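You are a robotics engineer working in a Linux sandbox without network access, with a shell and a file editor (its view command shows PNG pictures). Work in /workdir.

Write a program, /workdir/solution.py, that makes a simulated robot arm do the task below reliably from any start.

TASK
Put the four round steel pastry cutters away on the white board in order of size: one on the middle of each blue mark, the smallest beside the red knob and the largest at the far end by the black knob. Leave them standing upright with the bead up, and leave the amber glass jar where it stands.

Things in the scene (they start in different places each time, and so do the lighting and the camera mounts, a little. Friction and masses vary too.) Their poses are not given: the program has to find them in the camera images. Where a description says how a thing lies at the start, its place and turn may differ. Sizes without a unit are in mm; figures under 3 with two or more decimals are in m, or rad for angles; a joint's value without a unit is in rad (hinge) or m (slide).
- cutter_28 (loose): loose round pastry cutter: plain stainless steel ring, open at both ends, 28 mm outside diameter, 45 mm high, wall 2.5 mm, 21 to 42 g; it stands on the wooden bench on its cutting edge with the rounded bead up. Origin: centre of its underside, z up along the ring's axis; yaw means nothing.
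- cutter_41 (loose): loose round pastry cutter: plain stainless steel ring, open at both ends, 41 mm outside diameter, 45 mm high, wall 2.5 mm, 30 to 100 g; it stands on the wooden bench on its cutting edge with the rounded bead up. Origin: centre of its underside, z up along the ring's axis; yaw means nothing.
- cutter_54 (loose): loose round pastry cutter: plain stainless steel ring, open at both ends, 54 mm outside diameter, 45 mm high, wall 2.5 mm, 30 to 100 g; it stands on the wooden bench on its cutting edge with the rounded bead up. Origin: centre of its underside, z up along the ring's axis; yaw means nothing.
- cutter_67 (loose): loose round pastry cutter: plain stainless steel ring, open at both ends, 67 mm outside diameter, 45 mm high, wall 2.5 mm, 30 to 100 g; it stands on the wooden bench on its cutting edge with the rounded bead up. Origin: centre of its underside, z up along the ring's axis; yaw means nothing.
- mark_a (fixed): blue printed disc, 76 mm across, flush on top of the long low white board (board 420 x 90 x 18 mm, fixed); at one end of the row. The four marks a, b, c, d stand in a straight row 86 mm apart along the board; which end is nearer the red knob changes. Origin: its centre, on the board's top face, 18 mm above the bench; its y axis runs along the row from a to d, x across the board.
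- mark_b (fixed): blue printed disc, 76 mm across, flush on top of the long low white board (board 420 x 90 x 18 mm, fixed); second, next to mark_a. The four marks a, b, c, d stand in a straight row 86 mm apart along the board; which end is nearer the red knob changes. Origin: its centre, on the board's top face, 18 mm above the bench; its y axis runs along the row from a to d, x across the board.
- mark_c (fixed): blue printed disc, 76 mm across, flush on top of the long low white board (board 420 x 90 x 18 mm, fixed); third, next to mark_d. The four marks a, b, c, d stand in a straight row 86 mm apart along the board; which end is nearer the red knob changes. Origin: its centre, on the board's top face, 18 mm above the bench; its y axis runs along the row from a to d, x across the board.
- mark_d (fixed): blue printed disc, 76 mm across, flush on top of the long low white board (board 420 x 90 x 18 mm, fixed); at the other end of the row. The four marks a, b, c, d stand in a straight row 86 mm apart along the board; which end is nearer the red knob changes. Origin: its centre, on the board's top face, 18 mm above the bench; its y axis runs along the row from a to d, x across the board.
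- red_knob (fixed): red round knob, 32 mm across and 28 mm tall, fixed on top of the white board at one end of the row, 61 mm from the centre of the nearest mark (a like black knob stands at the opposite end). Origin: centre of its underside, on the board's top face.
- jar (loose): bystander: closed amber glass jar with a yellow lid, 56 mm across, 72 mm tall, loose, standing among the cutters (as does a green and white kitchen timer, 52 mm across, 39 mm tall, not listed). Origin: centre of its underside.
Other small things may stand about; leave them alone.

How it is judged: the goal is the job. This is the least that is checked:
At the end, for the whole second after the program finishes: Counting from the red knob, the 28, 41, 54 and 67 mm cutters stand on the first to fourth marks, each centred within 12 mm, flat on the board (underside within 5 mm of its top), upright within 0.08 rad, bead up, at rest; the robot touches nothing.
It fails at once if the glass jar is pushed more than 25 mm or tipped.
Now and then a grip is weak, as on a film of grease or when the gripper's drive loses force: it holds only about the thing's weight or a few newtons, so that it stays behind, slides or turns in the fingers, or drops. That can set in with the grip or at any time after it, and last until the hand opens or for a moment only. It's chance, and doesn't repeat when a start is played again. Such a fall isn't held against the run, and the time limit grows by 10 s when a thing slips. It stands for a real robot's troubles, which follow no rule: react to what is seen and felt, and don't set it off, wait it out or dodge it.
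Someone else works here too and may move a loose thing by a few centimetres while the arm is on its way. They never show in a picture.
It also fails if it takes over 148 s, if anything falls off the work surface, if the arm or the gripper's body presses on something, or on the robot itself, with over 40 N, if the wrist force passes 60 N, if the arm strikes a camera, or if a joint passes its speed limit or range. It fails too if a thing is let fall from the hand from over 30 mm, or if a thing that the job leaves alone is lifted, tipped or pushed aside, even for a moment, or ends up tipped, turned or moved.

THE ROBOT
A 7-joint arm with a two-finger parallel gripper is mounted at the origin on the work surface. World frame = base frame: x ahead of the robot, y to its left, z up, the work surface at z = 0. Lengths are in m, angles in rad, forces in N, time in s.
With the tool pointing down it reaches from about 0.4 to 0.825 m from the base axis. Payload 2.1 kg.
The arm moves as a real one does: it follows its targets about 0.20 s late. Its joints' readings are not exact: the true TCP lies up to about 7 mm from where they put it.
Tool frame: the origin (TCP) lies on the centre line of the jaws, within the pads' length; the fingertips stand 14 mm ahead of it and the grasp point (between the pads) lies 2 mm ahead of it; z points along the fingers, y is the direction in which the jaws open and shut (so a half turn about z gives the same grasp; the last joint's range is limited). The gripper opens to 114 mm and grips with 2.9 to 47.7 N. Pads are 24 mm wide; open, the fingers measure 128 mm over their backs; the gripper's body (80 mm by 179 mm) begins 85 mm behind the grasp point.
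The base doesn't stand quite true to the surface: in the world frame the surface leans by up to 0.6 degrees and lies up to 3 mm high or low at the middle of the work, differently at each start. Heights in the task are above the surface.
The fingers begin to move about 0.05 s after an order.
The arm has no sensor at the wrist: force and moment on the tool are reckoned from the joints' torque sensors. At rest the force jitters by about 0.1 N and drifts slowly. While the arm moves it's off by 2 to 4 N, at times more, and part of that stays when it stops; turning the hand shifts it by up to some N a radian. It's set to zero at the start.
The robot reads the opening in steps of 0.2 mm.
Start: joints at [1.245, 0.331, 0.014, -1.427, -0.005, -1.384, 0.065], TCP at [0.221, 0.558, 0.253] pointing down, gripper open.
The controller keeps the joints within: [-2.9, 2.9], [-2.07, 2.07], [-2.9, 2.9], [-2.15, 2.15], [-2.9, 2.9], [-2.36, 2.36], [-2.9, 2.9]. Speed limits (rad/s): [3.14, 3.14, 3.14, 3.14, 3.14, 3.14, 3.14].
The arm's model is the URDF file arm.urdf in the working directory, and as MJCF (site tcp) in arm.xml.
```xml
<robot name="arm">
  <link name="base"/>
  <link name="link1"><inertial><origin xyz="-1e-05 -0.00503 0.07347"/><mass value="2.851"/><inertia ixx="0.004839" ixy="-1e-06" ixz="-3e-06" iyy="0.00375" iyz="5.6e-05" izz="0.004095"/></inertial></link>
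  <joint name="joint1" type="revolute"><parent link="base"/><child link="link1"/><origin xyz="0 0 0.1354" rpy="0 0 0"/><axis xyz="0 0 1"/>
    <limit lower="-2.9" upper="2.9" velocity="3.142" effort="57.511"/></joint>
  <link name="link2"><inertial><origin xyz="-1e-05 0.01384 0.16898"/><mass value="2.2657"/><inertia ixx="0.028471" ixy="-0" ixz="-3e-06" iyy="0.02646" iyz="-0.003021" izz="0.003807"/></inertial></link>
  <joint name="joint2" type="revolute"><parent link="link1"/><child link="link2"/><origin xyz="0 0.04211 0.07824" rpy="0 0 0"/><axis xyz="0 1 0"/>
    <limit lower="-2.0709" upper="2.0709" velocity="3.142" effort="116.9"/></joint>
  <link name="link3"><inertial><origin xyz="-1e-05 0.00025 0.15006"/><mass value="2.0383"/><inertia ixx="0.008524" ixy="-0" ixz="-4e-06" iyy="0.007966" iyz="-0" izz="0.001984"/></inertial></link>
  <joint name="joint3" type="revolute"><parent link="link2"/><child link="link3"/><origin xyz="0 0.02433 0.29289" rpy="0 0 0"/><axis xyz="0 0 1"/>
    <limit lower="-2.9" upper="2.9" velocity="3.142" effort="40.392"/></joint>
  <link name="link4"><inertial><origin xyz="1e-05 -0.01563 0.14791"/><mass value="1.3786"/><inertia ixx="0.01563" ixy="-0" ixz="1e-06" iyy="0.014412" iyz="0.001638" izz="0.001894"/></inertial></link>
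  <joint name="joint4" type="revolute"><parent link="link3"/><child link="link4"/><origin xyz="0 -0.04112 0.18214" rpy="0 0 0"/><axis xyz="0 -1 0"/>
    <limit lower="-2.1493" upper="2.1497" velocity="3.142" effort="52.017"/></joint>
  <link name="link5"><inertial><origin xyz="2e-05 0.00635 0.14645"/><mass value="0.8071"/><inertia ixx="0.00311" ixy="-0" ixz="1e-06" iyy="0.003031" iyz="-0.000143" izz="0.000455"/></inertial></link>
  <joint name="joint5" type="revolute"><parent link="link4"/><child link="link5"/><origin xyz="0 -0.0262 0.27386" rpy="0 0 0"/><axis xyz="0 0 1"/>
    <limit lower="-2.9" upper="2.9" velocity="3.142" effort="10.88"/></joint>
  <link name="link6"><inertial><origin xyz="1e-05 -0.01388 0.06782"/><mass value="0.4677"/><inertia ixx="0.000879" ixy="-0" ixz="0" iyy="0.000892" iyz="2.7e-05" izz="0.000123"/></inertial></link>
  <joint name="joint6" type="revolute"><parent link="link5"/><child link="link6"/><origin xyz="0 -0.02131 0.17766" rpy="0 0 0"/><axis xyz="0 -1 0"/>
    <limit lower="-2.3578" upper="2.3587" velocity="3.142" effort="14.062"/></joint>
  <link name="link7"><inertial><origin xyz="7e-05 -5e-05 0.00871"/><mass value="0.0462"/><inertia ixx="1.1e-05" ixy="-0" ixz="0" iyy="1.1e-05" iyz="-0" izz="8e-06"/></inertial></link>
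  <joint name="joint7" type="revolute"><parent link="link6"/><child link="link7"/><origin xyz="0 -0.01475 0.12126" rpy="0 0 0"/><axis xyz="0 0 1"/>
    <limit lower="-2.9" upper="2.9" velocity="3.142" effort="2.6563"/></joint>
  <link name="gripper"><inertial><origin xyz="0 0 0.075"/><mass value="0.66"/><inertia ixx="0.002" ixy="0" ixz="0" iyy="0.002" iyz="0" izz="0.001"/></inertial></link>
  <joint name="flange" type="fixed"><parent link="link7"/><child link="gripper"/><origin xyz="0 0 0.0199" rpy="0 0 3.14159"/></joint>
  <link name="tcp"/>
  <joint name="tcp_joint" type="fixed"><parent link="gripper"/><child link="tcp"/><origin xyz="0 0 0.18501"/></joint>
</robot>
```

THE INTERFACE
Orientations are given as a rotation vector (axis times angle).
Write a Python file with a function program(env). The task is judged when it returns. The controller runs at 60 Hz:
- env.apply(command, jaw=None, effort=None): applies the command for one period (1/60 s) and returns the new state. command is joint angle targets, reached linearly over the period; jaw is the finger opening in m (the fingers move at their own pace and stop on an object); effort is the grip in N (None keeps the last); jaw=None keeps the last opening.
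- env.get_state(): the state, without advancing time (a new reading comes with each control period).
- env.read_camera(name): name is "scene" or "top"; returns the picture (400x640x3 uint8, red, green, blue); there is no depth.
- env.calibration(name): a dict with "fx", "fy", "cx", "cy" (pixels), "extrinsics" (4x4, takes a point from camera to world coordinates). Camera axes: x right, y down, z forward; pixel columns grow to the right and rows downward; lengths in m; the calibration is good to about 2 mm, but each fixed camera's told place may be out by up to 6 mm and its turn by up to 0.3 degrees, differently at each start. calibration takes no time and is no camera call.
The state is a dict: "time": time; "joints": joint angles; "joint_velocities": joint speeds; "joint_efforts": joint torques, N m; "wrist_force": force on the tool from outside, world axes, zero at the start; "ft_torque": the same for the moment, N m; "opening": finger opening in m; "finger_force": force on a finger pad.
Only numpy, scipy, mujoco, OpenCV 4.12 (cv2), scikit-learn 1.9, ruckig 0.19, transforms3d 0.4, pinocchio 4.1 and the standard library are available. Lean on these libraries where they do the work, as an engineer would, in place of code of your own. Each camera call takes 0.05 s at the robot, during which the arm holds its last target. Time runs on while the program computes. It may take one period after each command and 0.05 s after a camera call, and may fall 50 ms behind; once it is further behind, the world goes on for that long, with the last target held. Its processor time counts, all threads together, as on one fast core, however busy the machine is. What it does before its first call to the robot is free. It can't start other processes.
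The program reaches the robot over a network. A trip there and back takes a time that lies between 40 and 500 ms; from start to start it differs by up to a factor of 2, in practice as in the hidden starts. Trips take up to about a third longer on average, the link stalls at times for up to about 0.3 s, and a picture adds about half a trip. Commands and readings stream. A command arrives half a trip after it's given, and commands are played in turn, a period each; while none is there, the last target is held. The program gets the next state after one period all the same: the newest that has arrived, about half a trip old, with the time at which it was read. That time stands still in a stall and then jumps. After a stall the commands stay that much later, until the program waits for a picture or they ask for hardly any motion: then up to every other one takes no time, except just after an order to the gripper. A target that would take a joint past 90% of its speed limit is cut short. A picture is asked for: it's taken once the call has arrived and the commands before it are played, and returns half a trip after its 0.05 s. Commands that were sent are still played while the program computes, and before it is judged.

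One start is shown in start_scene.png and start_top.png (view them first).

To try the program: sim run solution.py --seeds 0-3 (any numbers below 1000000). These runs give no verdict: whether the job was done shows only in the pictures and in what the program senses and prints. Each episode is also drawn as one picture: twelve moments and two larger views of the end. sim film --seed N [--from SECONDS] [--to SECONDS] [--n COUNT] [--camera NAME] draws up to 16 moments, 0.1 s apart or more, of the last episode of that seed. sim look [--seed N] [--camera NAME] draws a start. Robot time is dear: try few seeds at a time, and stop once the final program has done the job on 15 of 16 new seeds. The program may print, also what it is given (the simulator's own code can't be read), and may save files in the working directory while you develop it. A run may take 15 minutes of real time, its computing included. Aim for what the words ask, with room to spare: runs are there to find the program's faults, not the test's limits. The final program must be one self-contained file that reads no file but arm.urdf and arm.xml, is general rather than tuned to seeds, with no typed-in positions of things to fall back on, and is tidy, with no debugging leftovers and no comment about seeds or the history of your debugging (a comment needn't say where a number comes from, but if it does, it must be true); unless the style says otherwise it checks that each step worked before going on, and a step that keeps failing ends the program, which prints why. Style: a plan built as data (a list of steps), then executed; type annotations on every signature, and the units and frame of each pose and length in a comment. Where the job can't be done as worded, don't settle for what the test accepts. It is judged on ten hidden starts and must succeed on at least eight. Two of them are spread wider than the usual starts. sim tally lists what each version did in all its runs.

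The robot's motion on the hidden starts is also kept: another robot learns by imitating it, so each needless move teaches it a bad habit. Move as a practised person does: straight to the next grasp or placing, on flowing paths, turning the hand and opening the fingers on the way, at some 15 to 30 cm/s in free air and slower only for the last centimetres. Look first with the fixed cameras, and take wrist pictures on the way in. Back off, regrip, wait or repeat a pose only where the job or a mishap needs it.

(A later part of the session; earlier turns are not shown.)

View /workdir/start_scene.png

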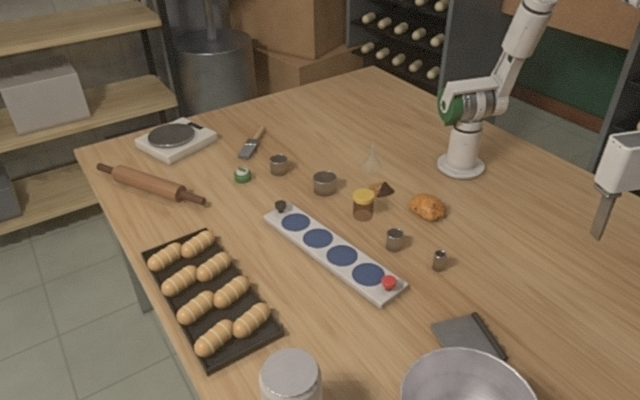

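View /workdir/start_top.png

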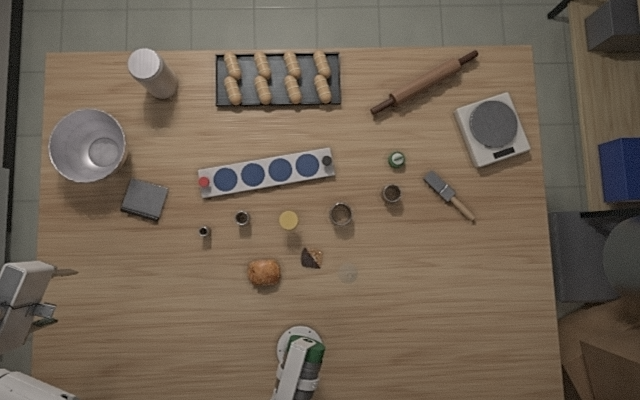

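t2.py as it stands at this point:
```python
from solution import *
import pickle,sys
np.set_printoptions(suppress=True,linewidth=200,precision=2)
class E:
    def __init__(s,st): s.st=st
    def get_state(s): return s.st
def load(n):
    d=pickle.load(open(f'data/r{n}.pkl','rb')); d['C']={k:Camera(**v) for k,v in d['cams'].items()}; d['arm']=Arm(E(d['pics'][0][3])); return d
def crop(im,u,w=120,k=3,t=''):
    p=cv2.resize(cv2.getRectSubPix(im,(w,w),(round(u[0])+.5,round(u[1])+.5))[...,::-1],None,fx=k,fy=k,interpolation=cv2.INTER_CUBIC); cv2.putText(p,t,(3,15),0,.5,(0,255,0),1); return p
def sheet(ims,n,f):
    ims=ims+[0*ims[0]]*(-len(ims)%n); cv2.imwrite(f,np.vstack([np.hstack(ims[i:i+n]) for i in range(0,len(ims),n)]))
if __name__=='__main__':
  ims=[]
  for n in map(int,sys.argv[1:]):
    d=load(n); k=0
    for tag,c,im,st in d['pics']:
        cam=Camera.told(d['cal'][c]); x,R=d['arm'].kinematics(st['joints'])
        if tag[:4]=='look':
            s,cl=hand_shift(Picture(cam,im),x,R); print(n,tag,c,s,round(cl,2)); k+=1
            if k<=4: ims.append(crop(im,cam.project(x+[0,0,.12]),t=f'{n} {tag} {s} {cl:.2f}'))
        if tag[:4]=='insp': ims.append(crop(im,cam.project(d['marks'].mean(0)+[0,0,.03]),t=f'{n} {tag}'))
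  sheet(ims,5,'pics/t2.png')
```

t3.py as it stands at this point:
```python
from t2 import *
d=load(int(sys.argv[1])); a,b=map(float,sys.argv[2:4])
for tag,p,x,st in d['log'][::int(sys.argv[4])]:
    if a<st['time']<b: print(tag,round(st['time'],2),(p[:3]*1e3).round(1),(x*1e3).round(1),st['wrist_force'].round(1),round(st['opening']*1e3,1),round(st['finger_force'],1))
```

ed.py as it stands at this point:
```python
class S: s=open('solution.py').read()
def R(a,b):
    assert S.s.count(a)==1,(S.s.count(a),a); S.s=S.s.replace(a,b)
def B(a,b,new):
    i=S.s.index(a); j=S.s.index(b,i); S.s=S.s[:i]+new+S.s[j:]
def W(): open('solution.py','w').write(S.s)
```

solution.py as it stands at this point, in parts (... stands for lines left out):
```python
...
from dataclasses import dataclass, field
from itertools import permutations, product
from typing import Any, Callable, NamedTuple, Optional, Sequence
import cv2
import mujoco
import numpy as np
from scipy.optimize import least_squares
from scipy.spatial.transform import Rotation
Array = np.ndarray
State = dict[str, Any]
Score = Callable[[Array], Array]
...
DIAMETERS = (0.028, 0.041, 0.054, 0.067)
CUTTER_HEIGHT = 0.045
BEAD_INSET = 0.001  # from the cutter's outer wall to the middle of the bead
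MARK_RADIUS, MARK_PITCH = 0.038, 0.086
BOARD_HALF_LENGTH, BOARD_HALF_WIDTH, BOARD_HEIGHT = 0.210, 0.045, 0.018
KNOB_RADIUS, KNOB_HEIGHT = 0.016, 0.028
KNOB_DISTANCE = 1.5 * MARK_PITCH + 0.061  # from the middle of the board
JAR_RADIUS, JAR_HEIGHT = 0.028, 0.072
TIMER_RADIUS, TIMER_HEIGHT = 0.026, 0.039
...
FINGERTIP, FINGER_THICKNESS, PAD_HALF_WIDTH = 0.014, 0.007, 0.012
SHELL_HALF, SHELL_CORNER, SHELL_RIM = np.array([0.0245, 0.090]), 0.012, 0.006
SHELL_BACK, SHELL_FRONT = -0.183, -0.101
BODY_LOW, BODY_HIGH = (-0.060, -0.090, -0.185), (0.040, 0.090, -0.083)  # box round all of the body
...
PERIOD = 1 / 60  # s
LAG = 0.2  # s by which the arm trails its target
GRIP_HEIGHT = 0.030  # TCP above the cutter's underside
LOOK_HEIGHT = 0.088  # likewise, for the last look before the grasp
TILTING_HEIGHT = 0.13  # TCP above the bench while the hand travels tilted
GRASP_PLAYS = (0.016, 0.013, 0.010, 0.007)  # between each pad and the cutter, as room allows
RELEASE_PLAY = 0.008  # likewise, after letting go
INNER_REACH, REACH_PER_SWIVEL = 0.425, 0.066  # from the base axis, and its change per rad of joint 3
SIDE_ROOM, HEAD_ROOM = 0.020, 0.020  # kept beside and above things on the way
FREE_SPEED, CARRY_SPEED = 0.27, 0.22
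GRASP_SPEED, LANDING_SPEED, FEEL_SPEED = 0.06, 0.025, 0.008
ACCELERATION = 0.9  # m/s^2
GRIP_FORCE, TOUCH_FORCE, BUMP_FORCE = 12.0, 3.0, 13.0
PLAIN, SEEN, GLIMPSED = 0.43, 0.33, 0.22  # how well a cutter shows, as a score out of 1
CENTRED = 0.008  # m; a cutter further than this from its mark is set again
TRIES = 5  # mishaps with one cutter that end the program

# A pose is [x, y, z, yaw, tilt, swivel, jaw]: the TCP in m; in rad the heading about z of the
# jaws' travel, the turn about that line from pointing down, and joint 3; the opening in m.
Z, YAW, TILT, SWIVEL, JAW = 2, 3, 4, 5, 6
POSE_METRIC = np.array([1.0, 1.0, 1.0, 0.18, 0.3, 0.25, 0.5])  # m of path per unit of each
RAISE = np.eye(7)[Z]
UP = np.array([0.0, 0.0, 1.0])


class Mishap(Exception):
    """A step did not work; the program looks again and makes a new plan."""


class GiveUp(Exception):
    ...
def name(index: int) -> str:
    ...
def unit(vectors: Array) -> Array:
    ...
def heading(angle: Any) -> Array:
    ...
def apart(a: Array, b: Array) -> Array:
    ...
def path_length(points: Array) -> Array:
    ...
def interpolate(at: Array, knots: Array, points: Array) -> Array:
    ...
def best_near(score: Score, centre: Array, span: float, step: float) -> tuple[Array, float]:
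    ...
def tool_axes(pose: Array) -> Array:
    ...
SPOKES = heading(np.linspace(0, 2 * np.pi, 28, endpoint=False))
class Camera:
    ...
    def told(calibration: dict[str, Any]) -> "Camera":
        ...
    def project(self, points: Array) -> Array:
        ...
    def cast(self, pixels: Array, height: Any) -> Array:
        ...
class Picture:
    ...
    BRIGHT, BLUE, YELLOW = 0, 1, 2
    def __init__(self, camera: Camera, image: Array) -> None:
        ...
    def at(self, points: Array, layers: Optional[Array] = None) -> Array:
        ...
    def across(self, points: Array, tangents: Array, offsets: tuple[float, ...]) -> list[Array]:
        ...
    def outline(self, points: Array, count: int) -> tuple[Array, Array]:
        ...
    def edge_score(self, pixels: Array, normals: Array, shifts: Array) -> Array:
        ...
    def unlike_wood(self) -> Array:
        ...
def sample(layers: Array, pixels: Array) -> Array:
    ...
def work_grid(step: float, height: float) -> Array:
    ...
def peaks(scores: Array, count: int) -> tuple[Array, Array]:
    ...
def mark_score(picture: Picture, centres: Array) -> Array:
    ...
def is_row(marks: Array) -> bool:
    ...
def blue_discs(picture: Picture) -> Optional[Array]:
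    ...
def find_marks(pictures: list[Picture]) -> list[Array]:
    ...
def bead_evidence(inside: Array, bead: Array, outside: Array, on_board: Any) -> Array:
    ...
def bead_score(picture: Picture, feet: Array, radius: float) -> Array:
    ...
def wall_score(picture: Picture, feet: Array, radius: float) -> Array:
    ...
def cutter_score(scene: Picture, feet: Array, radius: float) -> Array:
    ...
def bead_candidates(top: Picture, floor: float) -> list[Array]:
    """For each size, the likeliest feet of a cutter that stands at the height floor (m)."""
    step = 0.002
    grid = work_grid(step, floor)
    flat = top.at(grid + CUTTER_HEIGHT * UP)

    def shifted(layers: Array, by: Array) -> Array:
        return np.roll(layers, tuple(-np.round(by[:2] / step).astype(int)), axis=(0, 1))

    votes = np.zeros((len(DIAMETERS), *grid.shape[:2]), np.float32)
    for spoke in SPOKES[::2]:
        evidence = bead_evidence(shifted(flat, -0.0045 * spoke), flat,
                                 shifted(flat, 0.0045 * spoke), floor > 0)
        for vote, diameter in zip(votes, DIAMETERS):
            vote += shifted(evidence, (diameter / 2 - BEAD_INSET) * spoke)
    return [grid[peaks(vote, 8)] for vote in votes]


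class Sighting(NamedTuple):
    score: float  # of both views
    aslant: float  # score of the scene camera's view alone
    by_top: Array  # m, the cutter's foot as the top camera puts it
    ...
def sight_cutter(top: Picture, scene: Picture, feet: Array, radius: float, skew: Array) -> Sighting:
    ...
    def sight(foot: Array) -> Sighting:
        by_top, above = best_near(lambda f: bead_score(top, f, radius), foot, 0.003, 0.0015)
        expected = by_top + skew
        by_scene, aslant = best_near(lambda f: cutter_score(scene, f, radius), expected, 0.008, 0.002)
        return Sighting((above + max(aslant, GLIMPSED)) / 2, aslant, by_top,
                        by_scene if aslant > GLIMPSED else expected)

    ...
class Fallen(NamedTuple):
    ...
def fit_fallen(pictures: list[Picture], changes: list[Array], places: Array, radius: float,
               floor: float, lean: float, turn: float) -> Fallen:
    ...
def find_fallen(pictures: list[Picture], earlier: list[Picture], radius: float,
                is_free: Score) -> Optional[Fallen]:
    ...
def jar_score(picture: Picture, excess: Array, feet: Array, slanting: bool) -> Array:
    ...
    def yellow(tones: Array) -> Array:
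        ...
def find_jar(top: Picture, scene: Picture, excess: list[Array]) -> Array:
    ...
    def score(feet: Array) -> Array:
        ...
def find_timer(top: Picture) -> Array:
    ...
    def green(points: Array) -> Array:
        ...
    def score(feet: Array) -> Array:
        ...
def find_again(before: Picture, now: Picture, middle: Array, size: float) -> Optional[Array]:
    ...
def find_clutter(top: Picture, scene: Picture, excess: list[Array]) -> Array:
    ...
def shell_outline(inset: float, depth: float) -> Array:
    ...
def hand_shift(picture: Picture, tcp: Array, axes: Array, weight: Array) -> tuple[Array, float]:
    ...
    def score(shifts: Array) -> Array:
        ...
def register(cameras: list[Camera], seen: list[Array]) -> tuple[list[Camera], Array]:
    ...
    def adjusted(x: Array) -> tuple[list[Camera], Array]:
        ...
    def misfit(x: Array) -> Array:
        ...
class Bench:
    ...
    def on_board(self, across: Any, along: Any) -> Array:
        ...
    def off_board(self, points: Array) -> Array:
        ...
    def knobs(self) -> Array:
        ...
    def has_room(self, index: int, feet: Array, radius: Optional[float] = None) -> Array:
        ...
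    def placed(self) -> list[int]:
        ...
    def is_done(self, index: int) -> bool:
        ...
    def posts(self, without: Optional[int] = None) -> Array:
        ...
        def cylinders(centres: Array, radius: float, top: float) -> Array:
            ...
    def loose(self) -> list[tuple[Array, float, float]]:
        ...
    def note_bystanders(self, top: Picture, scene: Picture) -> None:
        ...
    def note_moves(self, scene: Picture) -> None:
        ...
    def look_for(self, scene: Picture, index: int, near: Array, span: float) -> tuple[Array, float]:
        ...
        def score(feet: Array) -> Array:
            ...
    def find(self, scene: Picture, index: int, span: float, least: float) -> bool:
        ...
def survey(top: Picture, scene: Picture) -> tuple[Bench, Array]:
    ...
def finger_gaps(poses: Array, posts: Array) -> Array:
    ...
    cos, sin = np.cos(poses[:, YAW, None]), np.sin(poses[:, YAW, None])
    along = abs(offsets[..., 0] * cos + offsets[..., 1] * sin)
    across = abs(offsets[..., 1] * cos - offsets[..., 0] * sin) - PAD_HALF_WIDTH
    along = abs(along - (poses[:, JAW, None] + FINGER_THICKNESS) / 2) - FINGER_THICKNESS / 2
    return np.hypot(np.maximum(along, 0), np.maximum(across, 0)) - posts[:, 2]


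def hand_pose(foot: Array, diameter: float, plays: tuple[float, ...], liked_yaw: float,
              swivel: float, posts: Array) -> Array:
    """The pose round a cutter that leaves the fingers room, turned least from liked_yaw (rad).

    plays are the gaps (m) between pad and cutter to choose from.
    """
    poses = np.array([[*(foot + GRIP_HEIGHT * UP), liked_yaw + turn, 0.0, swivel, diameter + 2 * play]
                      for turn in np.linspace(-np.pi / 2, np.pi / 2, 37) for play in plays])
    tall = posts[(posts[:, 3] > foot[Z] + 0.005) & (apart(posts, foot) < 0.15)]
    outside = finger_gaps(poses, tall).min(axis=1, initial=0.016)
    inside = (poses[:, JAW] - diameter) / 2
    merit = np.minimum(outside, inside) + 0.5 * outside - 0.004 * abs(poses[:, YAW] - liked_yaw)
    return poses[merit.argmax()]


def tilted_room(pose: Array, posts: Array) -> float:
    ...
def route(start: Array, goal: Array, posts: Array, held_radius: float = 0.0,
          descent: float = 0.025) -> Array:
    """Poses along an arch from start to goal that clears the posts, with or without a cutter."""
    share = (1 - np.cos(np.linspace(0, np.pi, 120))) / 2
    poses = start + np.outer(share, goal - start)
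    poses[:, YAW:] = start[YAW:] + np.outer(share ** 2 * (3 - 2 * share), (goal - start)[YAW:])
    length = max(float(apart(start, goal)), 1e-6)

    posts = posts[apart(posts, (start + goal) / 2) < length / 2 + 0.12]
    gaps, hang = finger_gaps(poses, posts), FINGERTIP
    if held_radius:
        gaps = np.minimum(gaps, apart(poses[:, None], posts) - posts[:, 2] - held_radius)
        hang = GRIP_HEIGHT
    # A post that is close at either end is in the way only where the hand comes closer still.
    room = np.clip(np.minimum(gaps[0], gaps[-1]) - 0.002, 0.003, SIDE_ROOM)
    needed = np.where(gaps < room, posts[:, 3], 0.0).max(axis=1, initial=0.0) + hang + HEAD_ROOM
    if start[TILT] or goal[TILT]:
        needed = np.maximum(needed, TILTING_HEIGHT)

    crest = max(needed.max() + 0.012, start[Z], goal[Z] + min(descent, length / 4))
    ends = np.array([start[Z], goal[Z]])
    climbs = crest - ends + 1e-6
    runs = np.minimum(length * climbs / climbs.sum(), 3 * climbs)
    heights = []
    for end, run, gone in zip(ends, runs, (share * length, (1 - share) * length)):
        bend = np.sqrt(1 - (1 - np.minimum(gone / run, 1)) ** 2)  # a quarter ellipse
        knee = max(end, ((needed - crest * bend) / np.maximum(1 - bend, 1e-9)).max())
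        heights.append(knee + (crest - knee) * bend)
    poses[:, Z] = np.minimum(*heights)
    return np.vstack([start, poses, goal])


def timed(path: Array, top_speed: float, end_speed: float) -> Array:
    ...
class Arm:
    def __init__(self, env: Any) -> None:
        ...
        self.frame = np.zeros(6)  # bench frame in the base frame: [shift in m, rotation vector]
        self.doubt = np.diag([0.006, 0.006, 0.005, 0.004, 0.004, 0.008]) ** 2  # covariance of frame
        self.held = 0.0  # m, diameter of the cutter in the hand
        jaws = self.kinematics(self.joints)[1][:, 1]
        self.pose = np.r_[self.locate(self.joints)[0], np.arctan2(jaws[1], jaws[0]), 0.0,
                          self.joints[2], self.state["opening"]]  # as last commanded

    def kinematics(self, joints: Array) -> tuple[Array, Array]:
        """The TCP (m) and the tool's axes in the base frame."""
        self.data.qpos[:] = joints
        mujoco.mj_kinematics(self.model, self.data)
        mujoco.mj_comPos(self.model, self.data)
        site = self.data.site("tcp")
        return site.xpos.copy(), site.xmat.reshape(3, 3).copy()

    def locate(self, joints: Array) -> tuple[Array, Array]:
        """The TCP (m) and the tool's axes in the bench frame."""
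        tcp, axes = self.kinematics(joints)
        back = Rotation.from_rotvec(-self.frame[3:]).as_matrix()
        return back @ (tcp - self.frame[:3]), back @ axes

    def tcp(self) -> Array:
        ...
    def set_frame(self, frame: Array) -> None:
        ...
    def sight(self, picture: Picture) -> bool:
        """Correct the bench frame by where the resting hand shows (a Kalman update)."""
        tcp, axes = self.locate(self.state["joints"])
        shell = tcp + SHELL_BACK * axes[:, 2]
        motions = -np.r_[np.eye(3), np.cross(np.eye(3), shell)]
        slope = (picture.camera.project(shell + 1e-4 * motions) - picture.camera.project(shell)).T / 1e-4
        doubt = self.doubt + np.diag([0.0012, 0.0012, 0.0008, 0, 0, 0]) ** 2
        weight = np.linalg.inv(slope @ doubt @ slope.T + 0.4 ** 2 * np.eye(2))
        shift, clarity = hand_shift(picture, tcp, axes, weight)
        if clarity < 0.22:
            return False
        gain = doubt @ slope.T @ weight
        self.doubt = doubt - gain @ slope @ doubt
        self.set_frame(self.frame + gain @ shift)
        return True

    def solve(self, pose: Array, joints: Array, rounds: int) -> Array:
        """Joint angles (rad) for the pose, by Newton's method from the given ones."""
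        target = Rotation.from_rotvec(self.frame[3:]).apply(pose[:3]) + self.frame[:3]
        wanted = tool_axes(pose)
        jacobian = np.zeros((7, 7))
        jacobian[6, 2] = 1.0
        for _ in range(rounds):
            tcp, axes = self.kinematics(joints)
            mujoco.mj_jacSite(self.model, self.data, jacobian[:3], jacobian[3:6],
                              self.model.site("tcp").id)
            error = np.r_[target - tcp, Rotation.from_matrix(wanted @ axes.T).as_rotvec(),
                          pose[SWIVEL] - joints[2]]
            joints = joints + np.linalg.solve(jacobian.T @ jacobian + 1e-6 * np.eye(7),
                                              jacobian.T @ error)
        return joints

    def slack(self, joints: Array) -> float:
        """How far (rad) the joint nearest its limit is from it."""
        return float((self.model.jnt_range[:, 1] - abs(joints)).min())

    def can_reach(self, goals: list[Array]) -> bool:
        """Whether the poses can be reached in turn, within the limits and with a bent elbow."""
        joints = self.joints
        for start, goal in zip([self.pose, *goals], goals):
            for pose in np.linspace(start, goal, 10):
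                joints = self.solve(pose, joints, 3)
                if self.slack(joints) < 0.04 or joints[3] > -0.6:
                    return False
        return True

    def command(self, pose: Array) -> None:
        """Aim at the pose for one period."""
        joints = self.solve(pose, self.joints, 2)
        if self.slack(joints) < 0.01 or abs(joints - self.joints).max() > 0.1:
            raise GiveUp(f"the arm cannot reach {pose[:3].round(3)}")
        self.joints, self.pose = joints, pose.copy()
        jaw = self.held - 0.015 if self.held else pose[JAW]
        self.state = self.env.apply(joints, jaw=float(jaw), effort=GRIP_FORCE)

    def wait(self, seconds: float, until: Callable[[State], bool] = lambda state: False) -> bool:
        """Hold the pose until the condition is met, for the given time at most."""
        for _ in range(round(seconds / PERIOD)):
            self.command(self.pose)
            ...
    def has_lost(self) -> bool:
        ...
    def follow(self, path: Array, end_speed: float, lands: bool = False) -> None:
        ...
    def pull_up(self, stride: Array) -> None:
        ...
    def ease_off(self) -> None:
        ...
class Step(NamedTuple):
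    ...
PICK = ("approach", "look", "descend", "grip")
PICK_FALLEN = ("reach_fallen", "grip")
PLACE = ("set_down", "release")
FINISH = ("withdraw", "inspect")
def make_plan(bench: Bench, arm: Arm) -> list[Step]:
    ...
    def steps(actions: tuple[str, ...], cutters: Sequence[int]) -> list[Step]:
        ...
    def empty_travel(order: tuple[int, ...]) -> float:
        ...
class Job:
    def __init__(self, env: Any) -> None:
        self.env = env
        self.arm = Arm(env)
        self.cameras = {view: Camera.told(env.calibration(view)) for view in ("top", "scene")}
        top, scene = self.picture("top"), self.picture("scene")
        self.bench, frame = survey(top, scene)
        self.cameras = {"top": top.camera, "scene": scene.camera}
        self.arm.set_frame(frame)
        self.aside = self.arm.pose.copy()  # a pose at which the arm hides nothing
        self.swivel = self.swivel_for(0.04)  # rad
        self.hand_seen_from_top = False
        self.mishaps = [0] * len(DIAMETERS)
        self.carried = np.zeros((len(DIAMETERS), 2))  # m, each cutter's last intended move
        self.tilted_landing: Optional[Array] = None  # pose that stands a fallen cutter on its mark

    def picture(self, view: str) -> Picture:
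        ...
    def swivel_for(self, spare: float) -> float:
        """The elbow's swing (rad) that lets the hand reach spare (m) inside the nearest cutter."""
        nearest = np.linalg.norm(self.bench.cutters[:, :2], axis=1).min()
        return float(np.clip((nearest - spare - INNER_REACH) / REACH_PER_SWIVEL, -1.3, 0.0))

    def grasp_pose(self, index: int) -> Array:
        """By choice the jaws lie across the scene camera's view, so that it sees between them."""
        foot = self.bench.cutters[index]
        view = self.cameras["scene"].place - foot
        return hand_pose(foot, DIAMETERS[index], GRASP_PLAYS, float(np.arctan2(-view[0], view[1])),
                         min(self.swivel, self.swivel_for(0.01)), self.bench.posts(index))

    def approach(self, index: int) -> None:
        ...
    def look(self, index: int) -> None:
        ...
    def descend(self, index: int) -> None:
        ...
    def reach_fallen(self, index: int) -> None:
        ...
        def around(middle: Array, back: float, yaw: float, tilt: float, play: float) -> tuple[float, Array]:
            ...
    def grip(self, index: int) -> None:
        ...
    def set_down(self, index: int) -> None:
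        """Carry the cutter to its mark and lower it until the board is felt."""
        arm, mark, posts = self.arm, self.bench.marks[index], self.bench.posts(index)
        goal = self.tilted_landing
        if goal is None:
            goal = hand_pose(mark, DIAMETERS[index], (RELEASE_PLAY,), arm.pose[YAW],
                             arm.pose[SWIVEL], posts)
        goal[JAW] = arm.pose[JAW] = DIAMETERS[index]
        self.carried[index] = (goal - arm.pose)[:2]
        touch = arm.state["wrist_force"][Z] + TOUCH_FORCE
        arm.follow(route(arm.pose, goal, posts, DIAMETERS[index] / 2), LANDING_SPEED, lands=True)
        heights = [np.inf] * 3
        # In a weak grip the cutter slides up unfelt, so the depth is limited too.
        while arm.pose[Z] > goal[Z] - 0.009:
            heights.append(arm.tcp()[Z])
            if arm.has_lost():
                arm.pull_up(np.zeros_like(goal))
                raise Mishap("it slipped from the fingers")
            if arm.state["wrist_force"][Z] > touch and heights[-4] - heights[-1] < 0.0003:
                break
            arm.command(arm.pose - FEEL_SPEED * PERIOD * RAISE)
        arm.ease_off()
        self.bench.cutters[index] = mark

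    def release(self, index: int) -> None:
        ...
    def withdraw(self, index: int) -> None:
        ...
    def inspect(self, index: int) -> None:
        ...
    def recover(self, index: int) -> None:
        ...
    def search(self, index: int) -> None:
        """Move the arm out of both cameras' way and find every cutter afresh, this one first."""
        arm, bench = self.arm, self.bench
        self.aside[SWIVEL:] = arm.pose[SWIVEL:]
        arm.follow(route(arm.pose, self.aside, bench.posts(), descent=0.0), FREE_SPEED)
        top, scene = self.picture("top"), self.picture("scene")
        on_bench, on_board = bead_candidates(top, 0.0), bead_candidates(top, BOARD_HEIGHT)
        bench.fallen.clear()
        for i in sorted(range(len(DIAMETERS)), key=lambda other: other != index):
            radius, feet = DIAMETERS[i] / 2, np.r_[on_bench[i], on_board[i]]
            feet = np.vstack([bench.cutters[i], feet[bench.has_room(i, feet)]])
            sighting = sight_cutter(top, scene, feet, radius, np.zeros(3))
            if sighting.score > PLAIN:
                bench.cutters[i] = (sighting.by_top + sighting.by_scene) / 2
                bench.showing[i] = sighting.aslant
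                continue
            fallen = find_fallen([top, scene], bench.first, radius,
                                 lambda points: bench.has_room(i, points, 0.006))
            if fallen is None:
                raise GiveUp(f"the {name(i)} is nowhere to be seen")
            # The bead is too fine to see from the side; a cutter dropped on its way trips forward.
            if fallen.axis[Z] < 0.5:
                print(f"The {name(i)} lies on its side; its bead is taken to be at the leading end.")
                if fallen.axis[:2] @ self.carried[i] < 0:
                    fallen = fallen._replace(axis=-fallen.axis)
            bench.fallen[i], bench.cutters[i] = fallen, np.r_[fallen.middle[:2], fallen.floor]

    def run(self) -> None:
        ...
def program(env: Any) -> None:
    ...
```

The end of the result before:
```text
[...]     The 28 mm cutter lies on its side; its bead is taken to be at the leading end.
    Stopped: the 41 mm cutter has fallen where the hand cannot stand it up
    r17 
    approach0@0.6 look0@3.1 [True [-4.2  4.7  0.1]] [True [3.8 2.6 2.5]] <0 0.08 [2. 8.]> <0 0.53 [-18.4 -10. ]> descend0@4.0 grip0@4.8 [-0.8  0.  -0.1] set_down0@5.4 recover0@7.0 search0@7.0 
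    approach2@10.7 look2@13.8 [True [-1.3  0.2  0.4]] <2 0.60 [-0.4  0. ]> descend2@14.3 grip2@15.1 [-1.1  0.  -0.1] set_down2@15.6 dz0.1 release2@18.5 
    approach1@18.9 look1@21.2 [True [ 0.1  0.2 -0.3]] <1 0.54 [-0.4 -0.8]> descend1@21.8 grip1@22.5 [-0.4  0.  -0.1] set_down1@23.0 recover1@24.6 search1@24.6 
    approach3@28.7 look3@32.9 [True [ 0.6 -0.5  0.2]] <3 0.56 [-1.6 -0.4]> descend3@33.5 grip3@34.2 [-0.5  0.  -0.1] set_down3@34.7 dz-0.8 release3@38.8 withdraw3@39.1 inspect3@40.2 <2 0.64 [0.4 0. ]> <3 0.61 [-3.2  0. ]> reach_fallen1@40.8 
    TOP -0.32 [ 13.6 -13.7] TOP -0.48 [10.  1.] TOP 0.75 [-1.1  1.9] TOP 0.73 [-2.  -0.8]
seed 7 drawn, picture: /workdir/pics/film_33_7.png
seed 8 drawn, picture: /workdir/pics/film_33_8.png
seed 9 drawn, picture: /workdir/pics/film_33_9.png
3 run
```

```bash
cd /workdir; cat > t12.py <<'E'
from t2 import *
ims=[]
for n,i in((19,1),(7,1),(19,0),(7,0),(18,0),(5,0),(15,2),(16,3)):
    d=load(n)
    for c in('top','scene'):
        im=[p[2] for p in d['pics'] if p[1]==c][-1]; ims.append(crop(im,d['C'][c].project(d['marks'][i]+[0,0,.04]),w=38,k=6,t=f'{n} {i}'))
sheet(ims[::2]+ims[1::2],8,'pics/t3.png')
ims=[]
for n in(17,18,19):
    d=load(n); P=[p for p in d['pics'] if p[1]=='top' and p[0][:4] in('sear','afte')]
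    for p in P[:3]: ims.append(crop(p[2],d['C']['top'].project(np.array([.52,0,0])),w=240,k=2.5,t=f'{n} {p[0]}')[100:500])
sheet(ims,3,'pics/t2.png')
E
python3 t12.py
```

View /workdir/pics/t3.png

View /workdir/pics/t2.png

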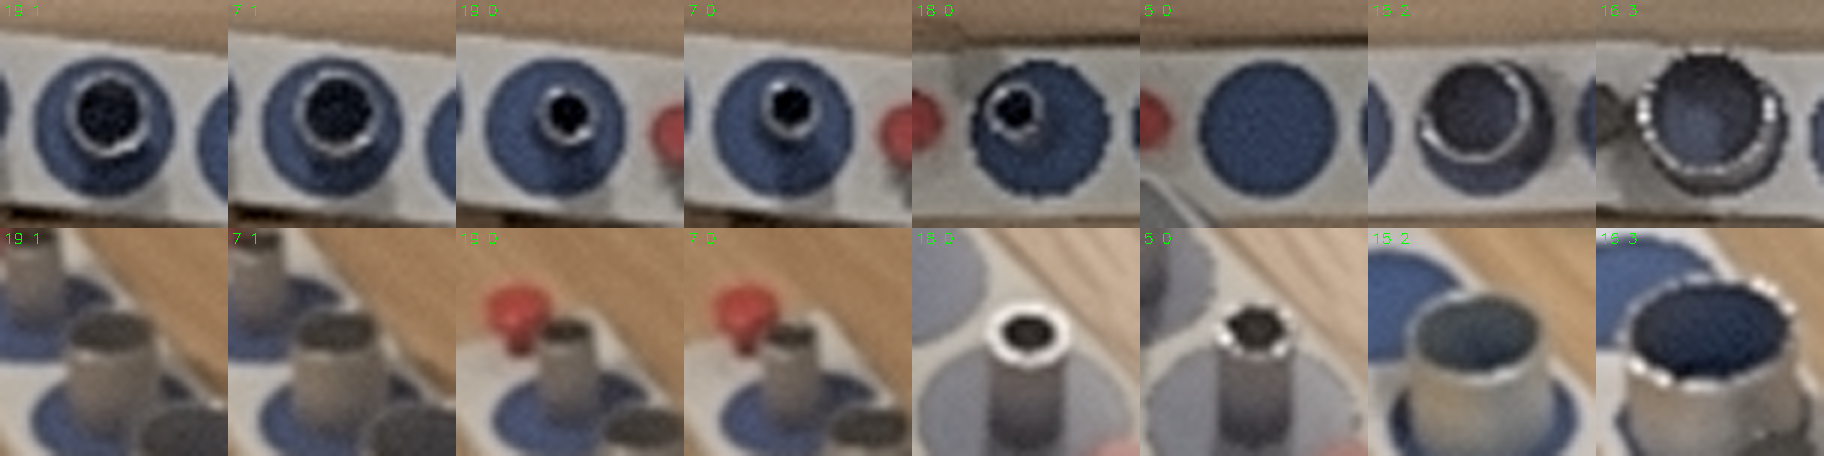

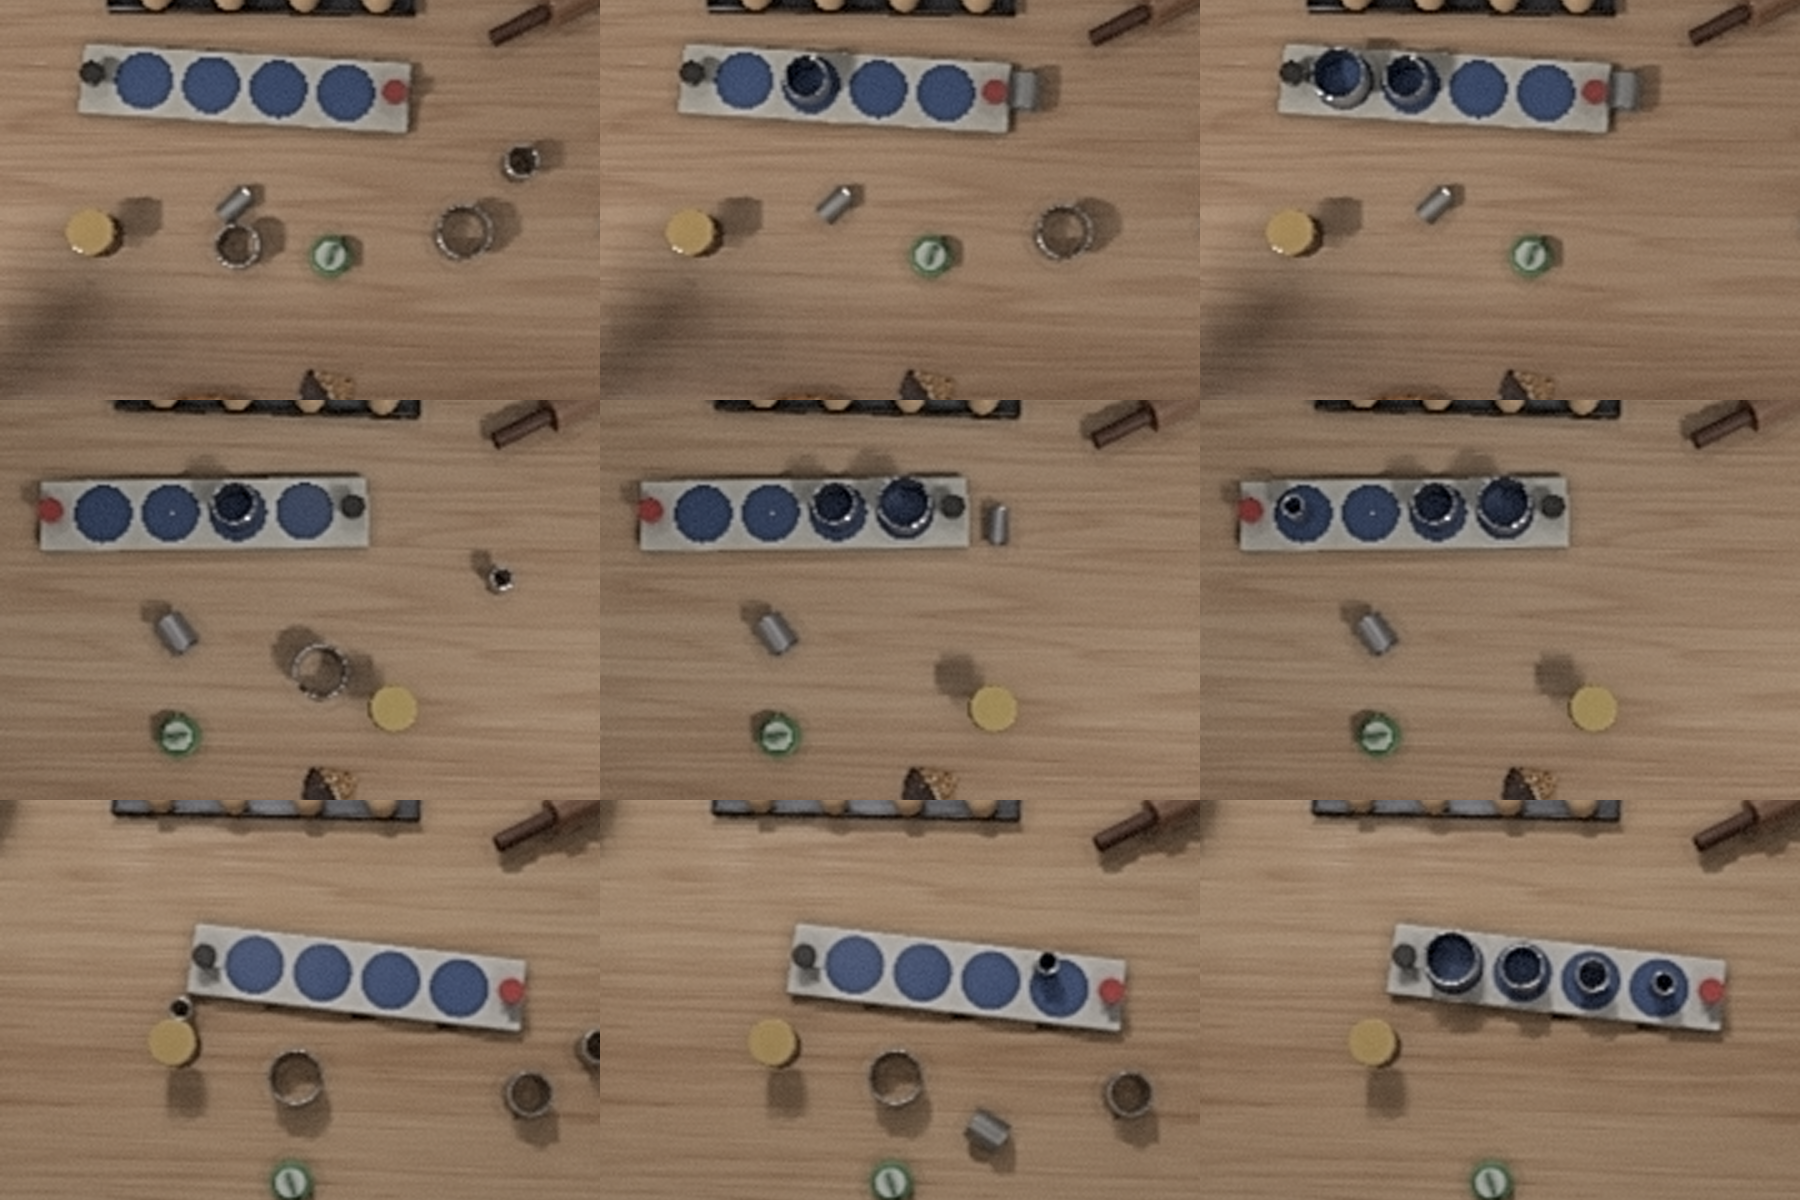

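```bash
cd /workdir; python3 t3.py 19 14.3 15 6; python3 t3.py 19 17.2 19.2 5; sim film --seed 7 --from 17.4 --to 19.2 --n 12
```

```text
grip0 14.38 [499.8 142.1  30. ] [499.5 142.1  34.2] [-0.9 -2.9  0.5] 59.5 0.0
grip0 14.47 [499.8 142.1  30. ] [499.7 142.2  31.5] [-0.6 -2.6  1. ] 49.6 0.0
grip0 14.57 [499.8 142.1  30. ] [499.8 142.3  30.5] [-0.9 -2.8  0.9] 36.5 0.0
set_down0 14.68 [499.8 142.1  30. ] [499.9 142.3  30.3] [-1.1 -2.7  1.2] 26.9 12.0
set_down0 14.78 [499.8 142.1  31.8] [499.9 142.4  30.3] [-1.1 -2.8  1.6] 26.9 12.0
set_down0 14.88 [499.8 142.1  40.5] [499.9 142.4  30.3] [-1.  -2.9  2. ] 26.9 12.0
set_down0 14.97 [499.8 142.1  56.2] [499.9 142.3  30.2] [-1.  -2.9  2.1] 26.9 12.0
set_down0 17.27 [ 537.1 -200.3   48. ] [ 537.6 -199.6   58.7] [-0.4 -1.9  1.3] 26.9 12.0
set_down0 17.36 [ 537.1 -200.3   47.3] [ 538.9 -199.9   55.2] [-1.1 -1.7  1. ] 26.9 12.0
set_down0 17.44 [ 537.1 -200.3   46.7] [ 539.3 -199.5   52.3] [-0.5 -2.4  0.8] 26.9 12.0
set_down0 17.52 [ 537.1 -200.3   46. ] [ 539.1 -198.5   50.2] [-0.2 -2.4  0.3] 26.9 12.0
set_down0 17.61 [ 537.1 -200.3   45.3] [ 538.5 -198.6   48.9] [-0.2 -1.6  1.2] 26.9 12.0
set_down0 17.69 [ 537.1 -200.3   44.7] [ 538.2 -199.1   47.9] [ 0.4 -1.8  0.7] 26.9 12.0
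set_down0 17.77 [ 537.1 -200.3   44. ] [ 538.1 -199.3   47.5] [ 0.2 -1.2  4.1] 26.9 12.0
set_down0 17.87 [ 537.1 -200.3   46.4] [ 538.  -199.3   47.4] [ 0.5 -0.8  7.1] 26.9 12.0
release0 17.94 [ 537.1 -200.3   46.9] [ 538.  -199.3   47.3] [ 0.5 -0.4  9.1] 26.9 12.0
release0 18.02 [ 537.1 -200.3   46.9] [ 538.  -199.4   47.3] [ 0.6 -0.4 10.3] 26.9 12.0
release0 18.11 [ 537.1 -200.3   46.9] [ 538.  -199.4   47.2] [-0.1 -1.6  0.6] 28.4 0.0
approach1 18.19 [ 537.1 -200.3   47.1] [ 537.3 -200.6   46.2] [-0.4 -1.6  0.9] 37.2 0.0
approach1 18.28 [ 537.1 -200.3   49.5] [ 537.2 -200.9   46.2] [-0.  -1.5  0.6] 43.0 0.0
approach1 18.36 [ 537.1 -200.3   57.5] [ 536.7 -200.8   46.2] [-0.3 -1.8  0.9] 43.9 0.0
approach1 18.44 [ 537.1 -200.3   71.5] [ 536.6 -200.9   46.2] [-0.2 -2.   0.7] 44.0 0.0
approach1 18.52 [ 537.1 -200.3   86.1] [ 536.  -200.9   46.2] [-0.  -1.6 -0.3] 44.0 0.0
approach1 18.61 [ 536.4 -201.9   95.3] [ 534.4 -200.7   48.1] [-0.2 -2.9 -1.4] 44.0 0.0
approach1 18.69 [ 533.2 -209.6  100.5] [ 533.5 -200.6   55.5] [-1.6 -2.3 -1. ] 44.0 0.0
approach1 18.77 [ 528.1 -221.7  104.3] [ 534.8 -201.2   68.1] [-0.1 -1.8 -1.3] 44.0 0.0
approach1 18.86 [ 522.6 -234.8  106.9] [ 536.3 -201.9   82.2] [ 0.  -2.  -0.8] 44.0 0.0
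approach1 18.95 [ 517.6 -246.5  108.7] [ 536.2 -203.1   90.8] [-0.7 -2.  -0.9] 44.5 0.0
approach1 19.02 [ 513.2 -257.1  109.9] [ 533.6 -209.2   97.5] [ 0.4 -1.4 -1.2] 45.7 0.0
approach1 19.11 [ 509.  -266.9  110.8] [ 529.1 -219.4  102.1] [ 1.1 -1.4 -0.3] 47.6 0.0
approach1 19.19 [ 505.1 -276.3  111.5] [ 524.2 -231.   105.4] [ 0.4 -0.4 -1. ] 49.6 0.0
picture: /workdir/pics/part_1_7.png
```

View /workdir/pics/part_1_7.png

```bash
cd /workdir; cat > t13.py <<'E'
from t2 import *
d=load(19); ims=[]; f=np.array([.4998,.1421,.045])
for tag,c,im,st in d['pics']:
    if tag in('search0','look0') and 9<st['time']<15 or tag=='look1':
        g=f if tag!='look1' else d['marks'][0]+[0,0,.045]
        u=d['C'][c].project(g); I=crop(im,u,w=44,k=10,t=tag)
        for q in d['C'][c].project(g+SPOKES*.014): cv2.circle(I,tuple(((q-u.round()+21.5)*10).astype(int).tolist()),1,(0,0,255),-1)
        ims.append(I)
sheet(ims,4,'pics/t2.png'); print(d['marks'])
E
python3 t13.py
```

View /workdir/pics/t2.png

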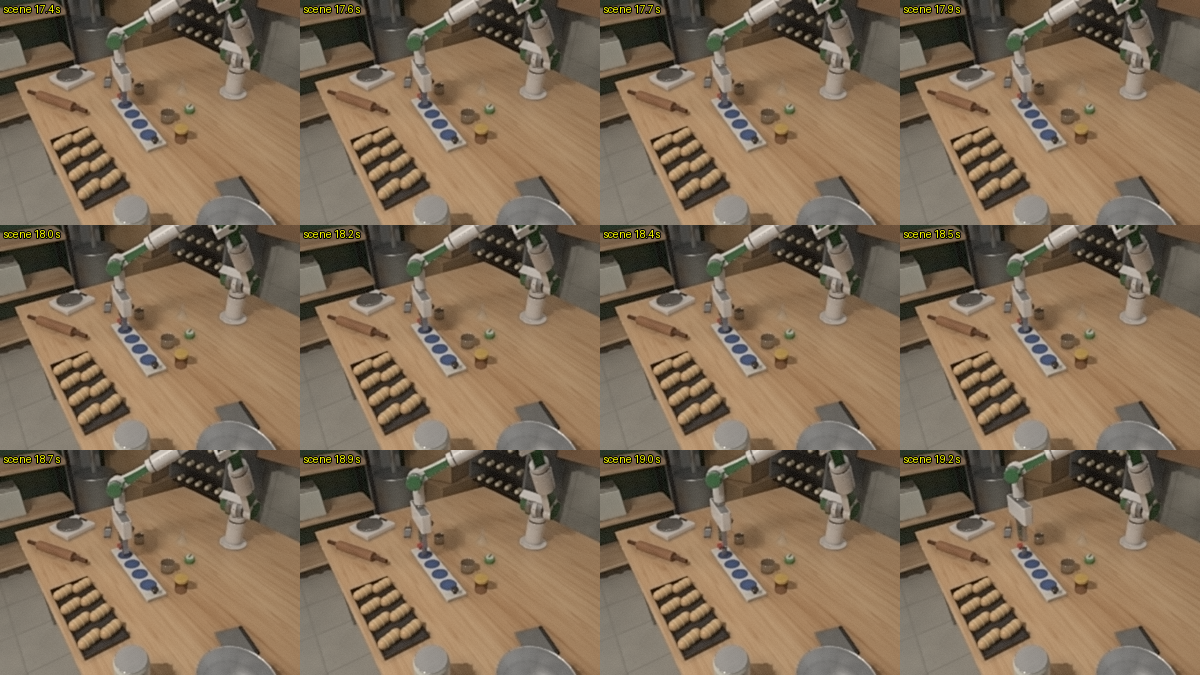

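```text
[[ 0.54 -0.2   0.02]
 [ 0.54 -0.12  0.02]
 [ 0.55 -0.03  0.02]
 [ 0.56  0.06  0.02]]
```

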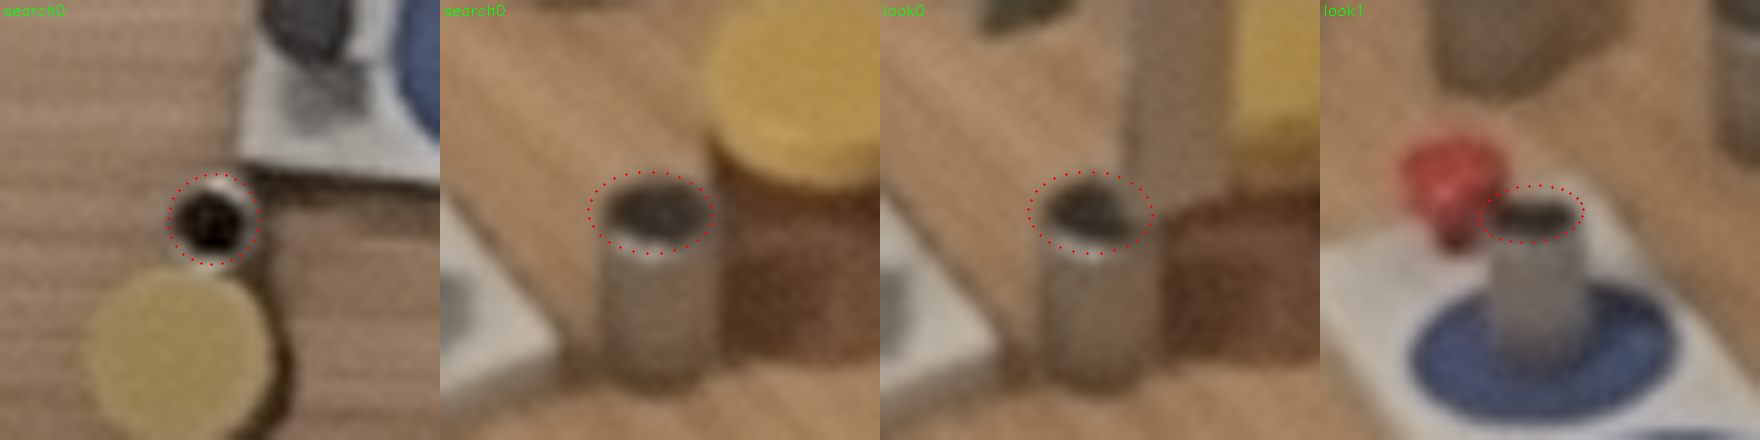

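```bash
cd /workdir; cat > p9.py <<'E'
from ed import *
B("def hand_pose(","    poses = np.array([[*(foot",'''def hand_poses(foot: Array, diameter: float, plays: tuple[float, ...], liked_yaw: float,
               swivel: float, posts: Array) -> Array:
    """Poses round a cutter, best first: room for the fingers, and little turn from liked_yaw.

    plays are the gaps (m) between pad and cutter to choose from; the angles are in rad.
    """
''')
R("np.linspace(-np.pi / 2, np.pi / 2, 37)","np.linspace(-np.pi, np.pi, 73)")
R("poses[merit.argmax()]","poses[np.argsort(-merit)]")
R('''        return hand_pose(foot, DIAMETERS[index], GRASP_PLAYS, float(np.arctan2(-view[0], view[1])),
                         min(self.swivel, self.swivel_for(0.01)), self.bench.posts(index))''','''        self.swivel = min(self.swivel, self.swivel_for(0.02))
        return self.arm.first_reachable(
            hand_poses(foot, DIAMETERS[index], GRASP_PLAYS, float(np.arctan2(-view[0], view[1])),
                       self.swivel, self.bench.posts(index)))''')
R('''            goal = hand_pose(mark, DIAMETERS[index], (RELEASE_PLAY,), arm.pose[YAW],
                             arm.pose[SWIVEL], posts)''','''            goal = arm.first_reachable(
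                hand_poses(mark, DIAMETERS[index], (RELEASE_PLAY,), arm.pose[YAW], self.swivel, posts))''')
B("    def can_reach(","    def command(",'''    def can_reach(self, goals: list[Array]) -> bool:
        """Whether the goals, and any tilted poses between them, keep to the limits, elbow bent."""
        joints = self.joints
        for start, goal in zip([self.pose, *goals], goals):
            for share in np.linspace(0.125, 1, 8):
                pose = start + share * (goal - start)
                joints = self.solve(pose, joints)
                if (share == 1 or pose[TILT]) and (self.slack(joints) < 0.025 or joints[3] > -0.45):
                    return False
        return True

    def first_reachable(self, poses: Array) -> Array:
        for pose in poses:
            if self.can_reach([pose]):
                return pose
        raise GiveUp(f"the arm cannot reach {poses[0, :3].round(3)}")

''')
R("joints: Array, rounds: int)","joints: Array)"); R("range(rounds)","range(2)"); R("self.solve(pose, self.joints, 2)","self.solve(pose, self.joints)")
R("by Newton's method from the given ones","by Newton's method from nearby ones")
R('''    """Poses along an arch from start to goal that clears the posts, with or without a cutter."""
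''','''    """Poses along an arch from start to goal that clears the posts.

    held_radius (m) is that of a cutter in the hand; the arch comes down by at least descent (m).
    """
''')
R('''
    posts = posts[apart(posts, (start''','''    # A straight line may pass too near the base, though a raised hand can come closer.
    inner = min(apart(start, 0 * UP), apart(goal, 0 * UP), INNER_REACH + 0.02)
    inner -= 0.004 + 0.7 * max(start[Z] - 0.15, goal[Z] - 0.15, 0.0)
    while apart(poses, 0 * UP).min() < inner:
        poses[:, :2] += np.outer(0.005 * np.sin(np.pi * share), unit((start + goal)[:2]))

    posts = posts[apart(posts, (start''')
S.s=S.s.replace(", 0 * UP)",", BASE)")
R("UP = np.array([0.0, 0.0, 1.0])","BASE, UP = np.zeros(3), np.array([0.0, 0.0, 1.0])")
R("np.linalg.norm(self.bench.cutters[:, :2], axis=1).min()","apart(self.bench.cutters, BASE).min()")
R('''        tcp, axes = self.locate(self.state["joints"])
''','''        is_fresh = np.linalg.norm(self.tcp() - self.pose[:3]) < 0.004  # false in a stall of the link
        tcp, axes = self.locate(self.state["joints"] if is_fresh else self.joints)
''')
R("self.swivel = self.swivel_for(0.04)","self.swivel = self.swivel_for(0.045)")
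R("its bead is taken to be at the leading end.\")","its bead is taken to be at the leading end, \"\n                      \"which the cameras cannot confirm.\")")
R("(more room)" if 0 else "(SEEN" if 0 else "            if sighting.score > PLAIN:","            if sighting.score > PLAIN and 2 * sighting.score - sighting.aslant > SEEN:")
R("2 * sighting.score - sighting.aslant","sighting.above")
R("    aslant: float  # score of the scene camera's view alone\n","    above: float  # of the top camera's view alone\n    aslant: float  # of the scene camera's view alone\n")
R("/ 2, aslant, by_top,","/ 2, above, aslant, by_top,")
W()
E
python3 p9.py; cat > t14.py <<'E'
from t2 import *
import solution as so,time
for n,t in((0,3.5),(1,6.6),(5,9.9),(6,2.8),(11,2.1)):
    d=load(n); b,_=survey(*[Picture(Camera.told(d['cal'][p[1]]),p[2]) for p in d['pics'][:2]])
    x=min(d['log'],key=lambda l:abs(l[3]['time']-t))[2]; print('moved when hand at',x-b.cutters[0])
st0=d['pics'][0][3]; rng=np.random.default_rng(0)
class F:
    def __init__(s): s.st=dict(st0,wrist_force=np.zeros(3)); s.Q=[]
    def get_state(s): return s.st
    def apply(s,q,jaw,effort):
        h=s.j.arm.held; s.Q.append(q); s.P.append(s.j.arm.pose.copy()); s.st=dict(s.st,joints=q,opening=h or jaw,finger_force=12*bool(h)); return s.st
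worst=[];vm=0
for k in range(120):
    a=rng.uniform(-.3,.3); m=np.array([rng.uniform(.53,.72),rng.uniform(-.16,.16),.018])+np.outer((np.arange(4)-1.5)*.086*rng.choice([-1,1]),heading(a+np.pi/2))
    b=Bench(m,np.zeros((4,3)),[.6]*4); P=[]; rr=[x/2 for x in DIAMETERS]+[.028,.026]
    while len(P)<6:
        p=np.array([rng.uniform(.28,.6),rng.uniform(-.48,.48),0]); r=rr[len(P)]
        if apart(p,BASE)>.38 and b.off_board(p)>r+.012 and all(apart(p,q)>r+s+.015 for q,s in zip(P,rr)): P.append(p)
    b.cutters=np.array(P[:4]); b.jar,b.timer=P[4:]
    e=F(); j=Job.__new__(Job); e.j=j; j.arm=Arm(e); j.bench=b; j.cameras=d['C']; j.swivel=j.swivel_for(.045); j.tilted_landing=None; j.carried=np.zeros((4,2)); j.aside=j.arm.pose.copy()
    try:
        for s in make_plan(b,j.arm):
            if s.action in('look','inspect'): continue
            e.P=[]; posts=b.posts(s.cutter if s.action=='set_down' else None); getattr(j,s.action)(s.cutter)
            if s.action in('grip','release'): continue
            X=np.array(e.P)
            for i in range(1,len(X)): X[i]=X[i-1]+(X[i]-X[i-1])/7.5
            g=finger_gaps(X,posts); c=np.maximum(g,X[:,2:3]-.014-posts[:,3])
            if s.action=='set_down':
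                c2=np.maximum(apart(X[:,None],posts)-posts[:,2]-rr[s.cutter],X[:,2:3]-.03-posts[:,3]); c2[apart(X,X[-1])<.012,:175]=1; c=np.minimum(c,c2)
            worst.append((round(c.min()*1e3,1),k,s.action,int(c.min(0).argmin()),round(c.min(1).argmin()/len(X),2)))
        vm=max(vm,abs(np.diff(e.Q,axis=0)).max()*60)
    except GiveUp as g: print(k,s,g,j.arm.joints)
print(vm,[tuple(map(str,w)) for w in sorted(worst)[:10]])
E
python3 t14.py; awk 'length>105{print FILENAME": "FNR": "length}' solution.py
```

```text
moved when hand at [-0.01  0.19  0.1 ]
moved when hand at [0.03 0.3  0.1 ]
moved when hand at [-0.04  0.16  0.11]
moved when hand at [-0.04  0.07  0.18]
moved when hand at [-0.1   0.17  0.2 ]
54 Step(action='approach', cutter=1) the arm cannot reach [ 0.32 -0.01  0.22] [ 1.65 -0.62 -0.93 -2.03 -0.48 -1.52 -0.18]
1.6634975251837814 [('6.3', '21', 'approach', '177', '0.23'), ('6.3', '53', 'approach', '179', '0.21'), ('6.3', '107', 'approach', '179', '0.32'), ('6.3', '109', 'approach', '178', '0.34'), ('6.4', '43', 'approach', '179', '0.16'), ('6.4', '57', 'approach', '177', '0.2'), ('6.4', '93', 'approach', '179', '0.28'), ('6.6', '101', 'approach', '179', '0.17'), ('6.7', '91', 'approach', '180', '0.3'), ('6.8', '5', 'withdraw', '178', '0.44')]
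solution.py: 383: 106
solution.py: 385: 108
solution.py: 983: 108
solution.py: 1077: 107
```

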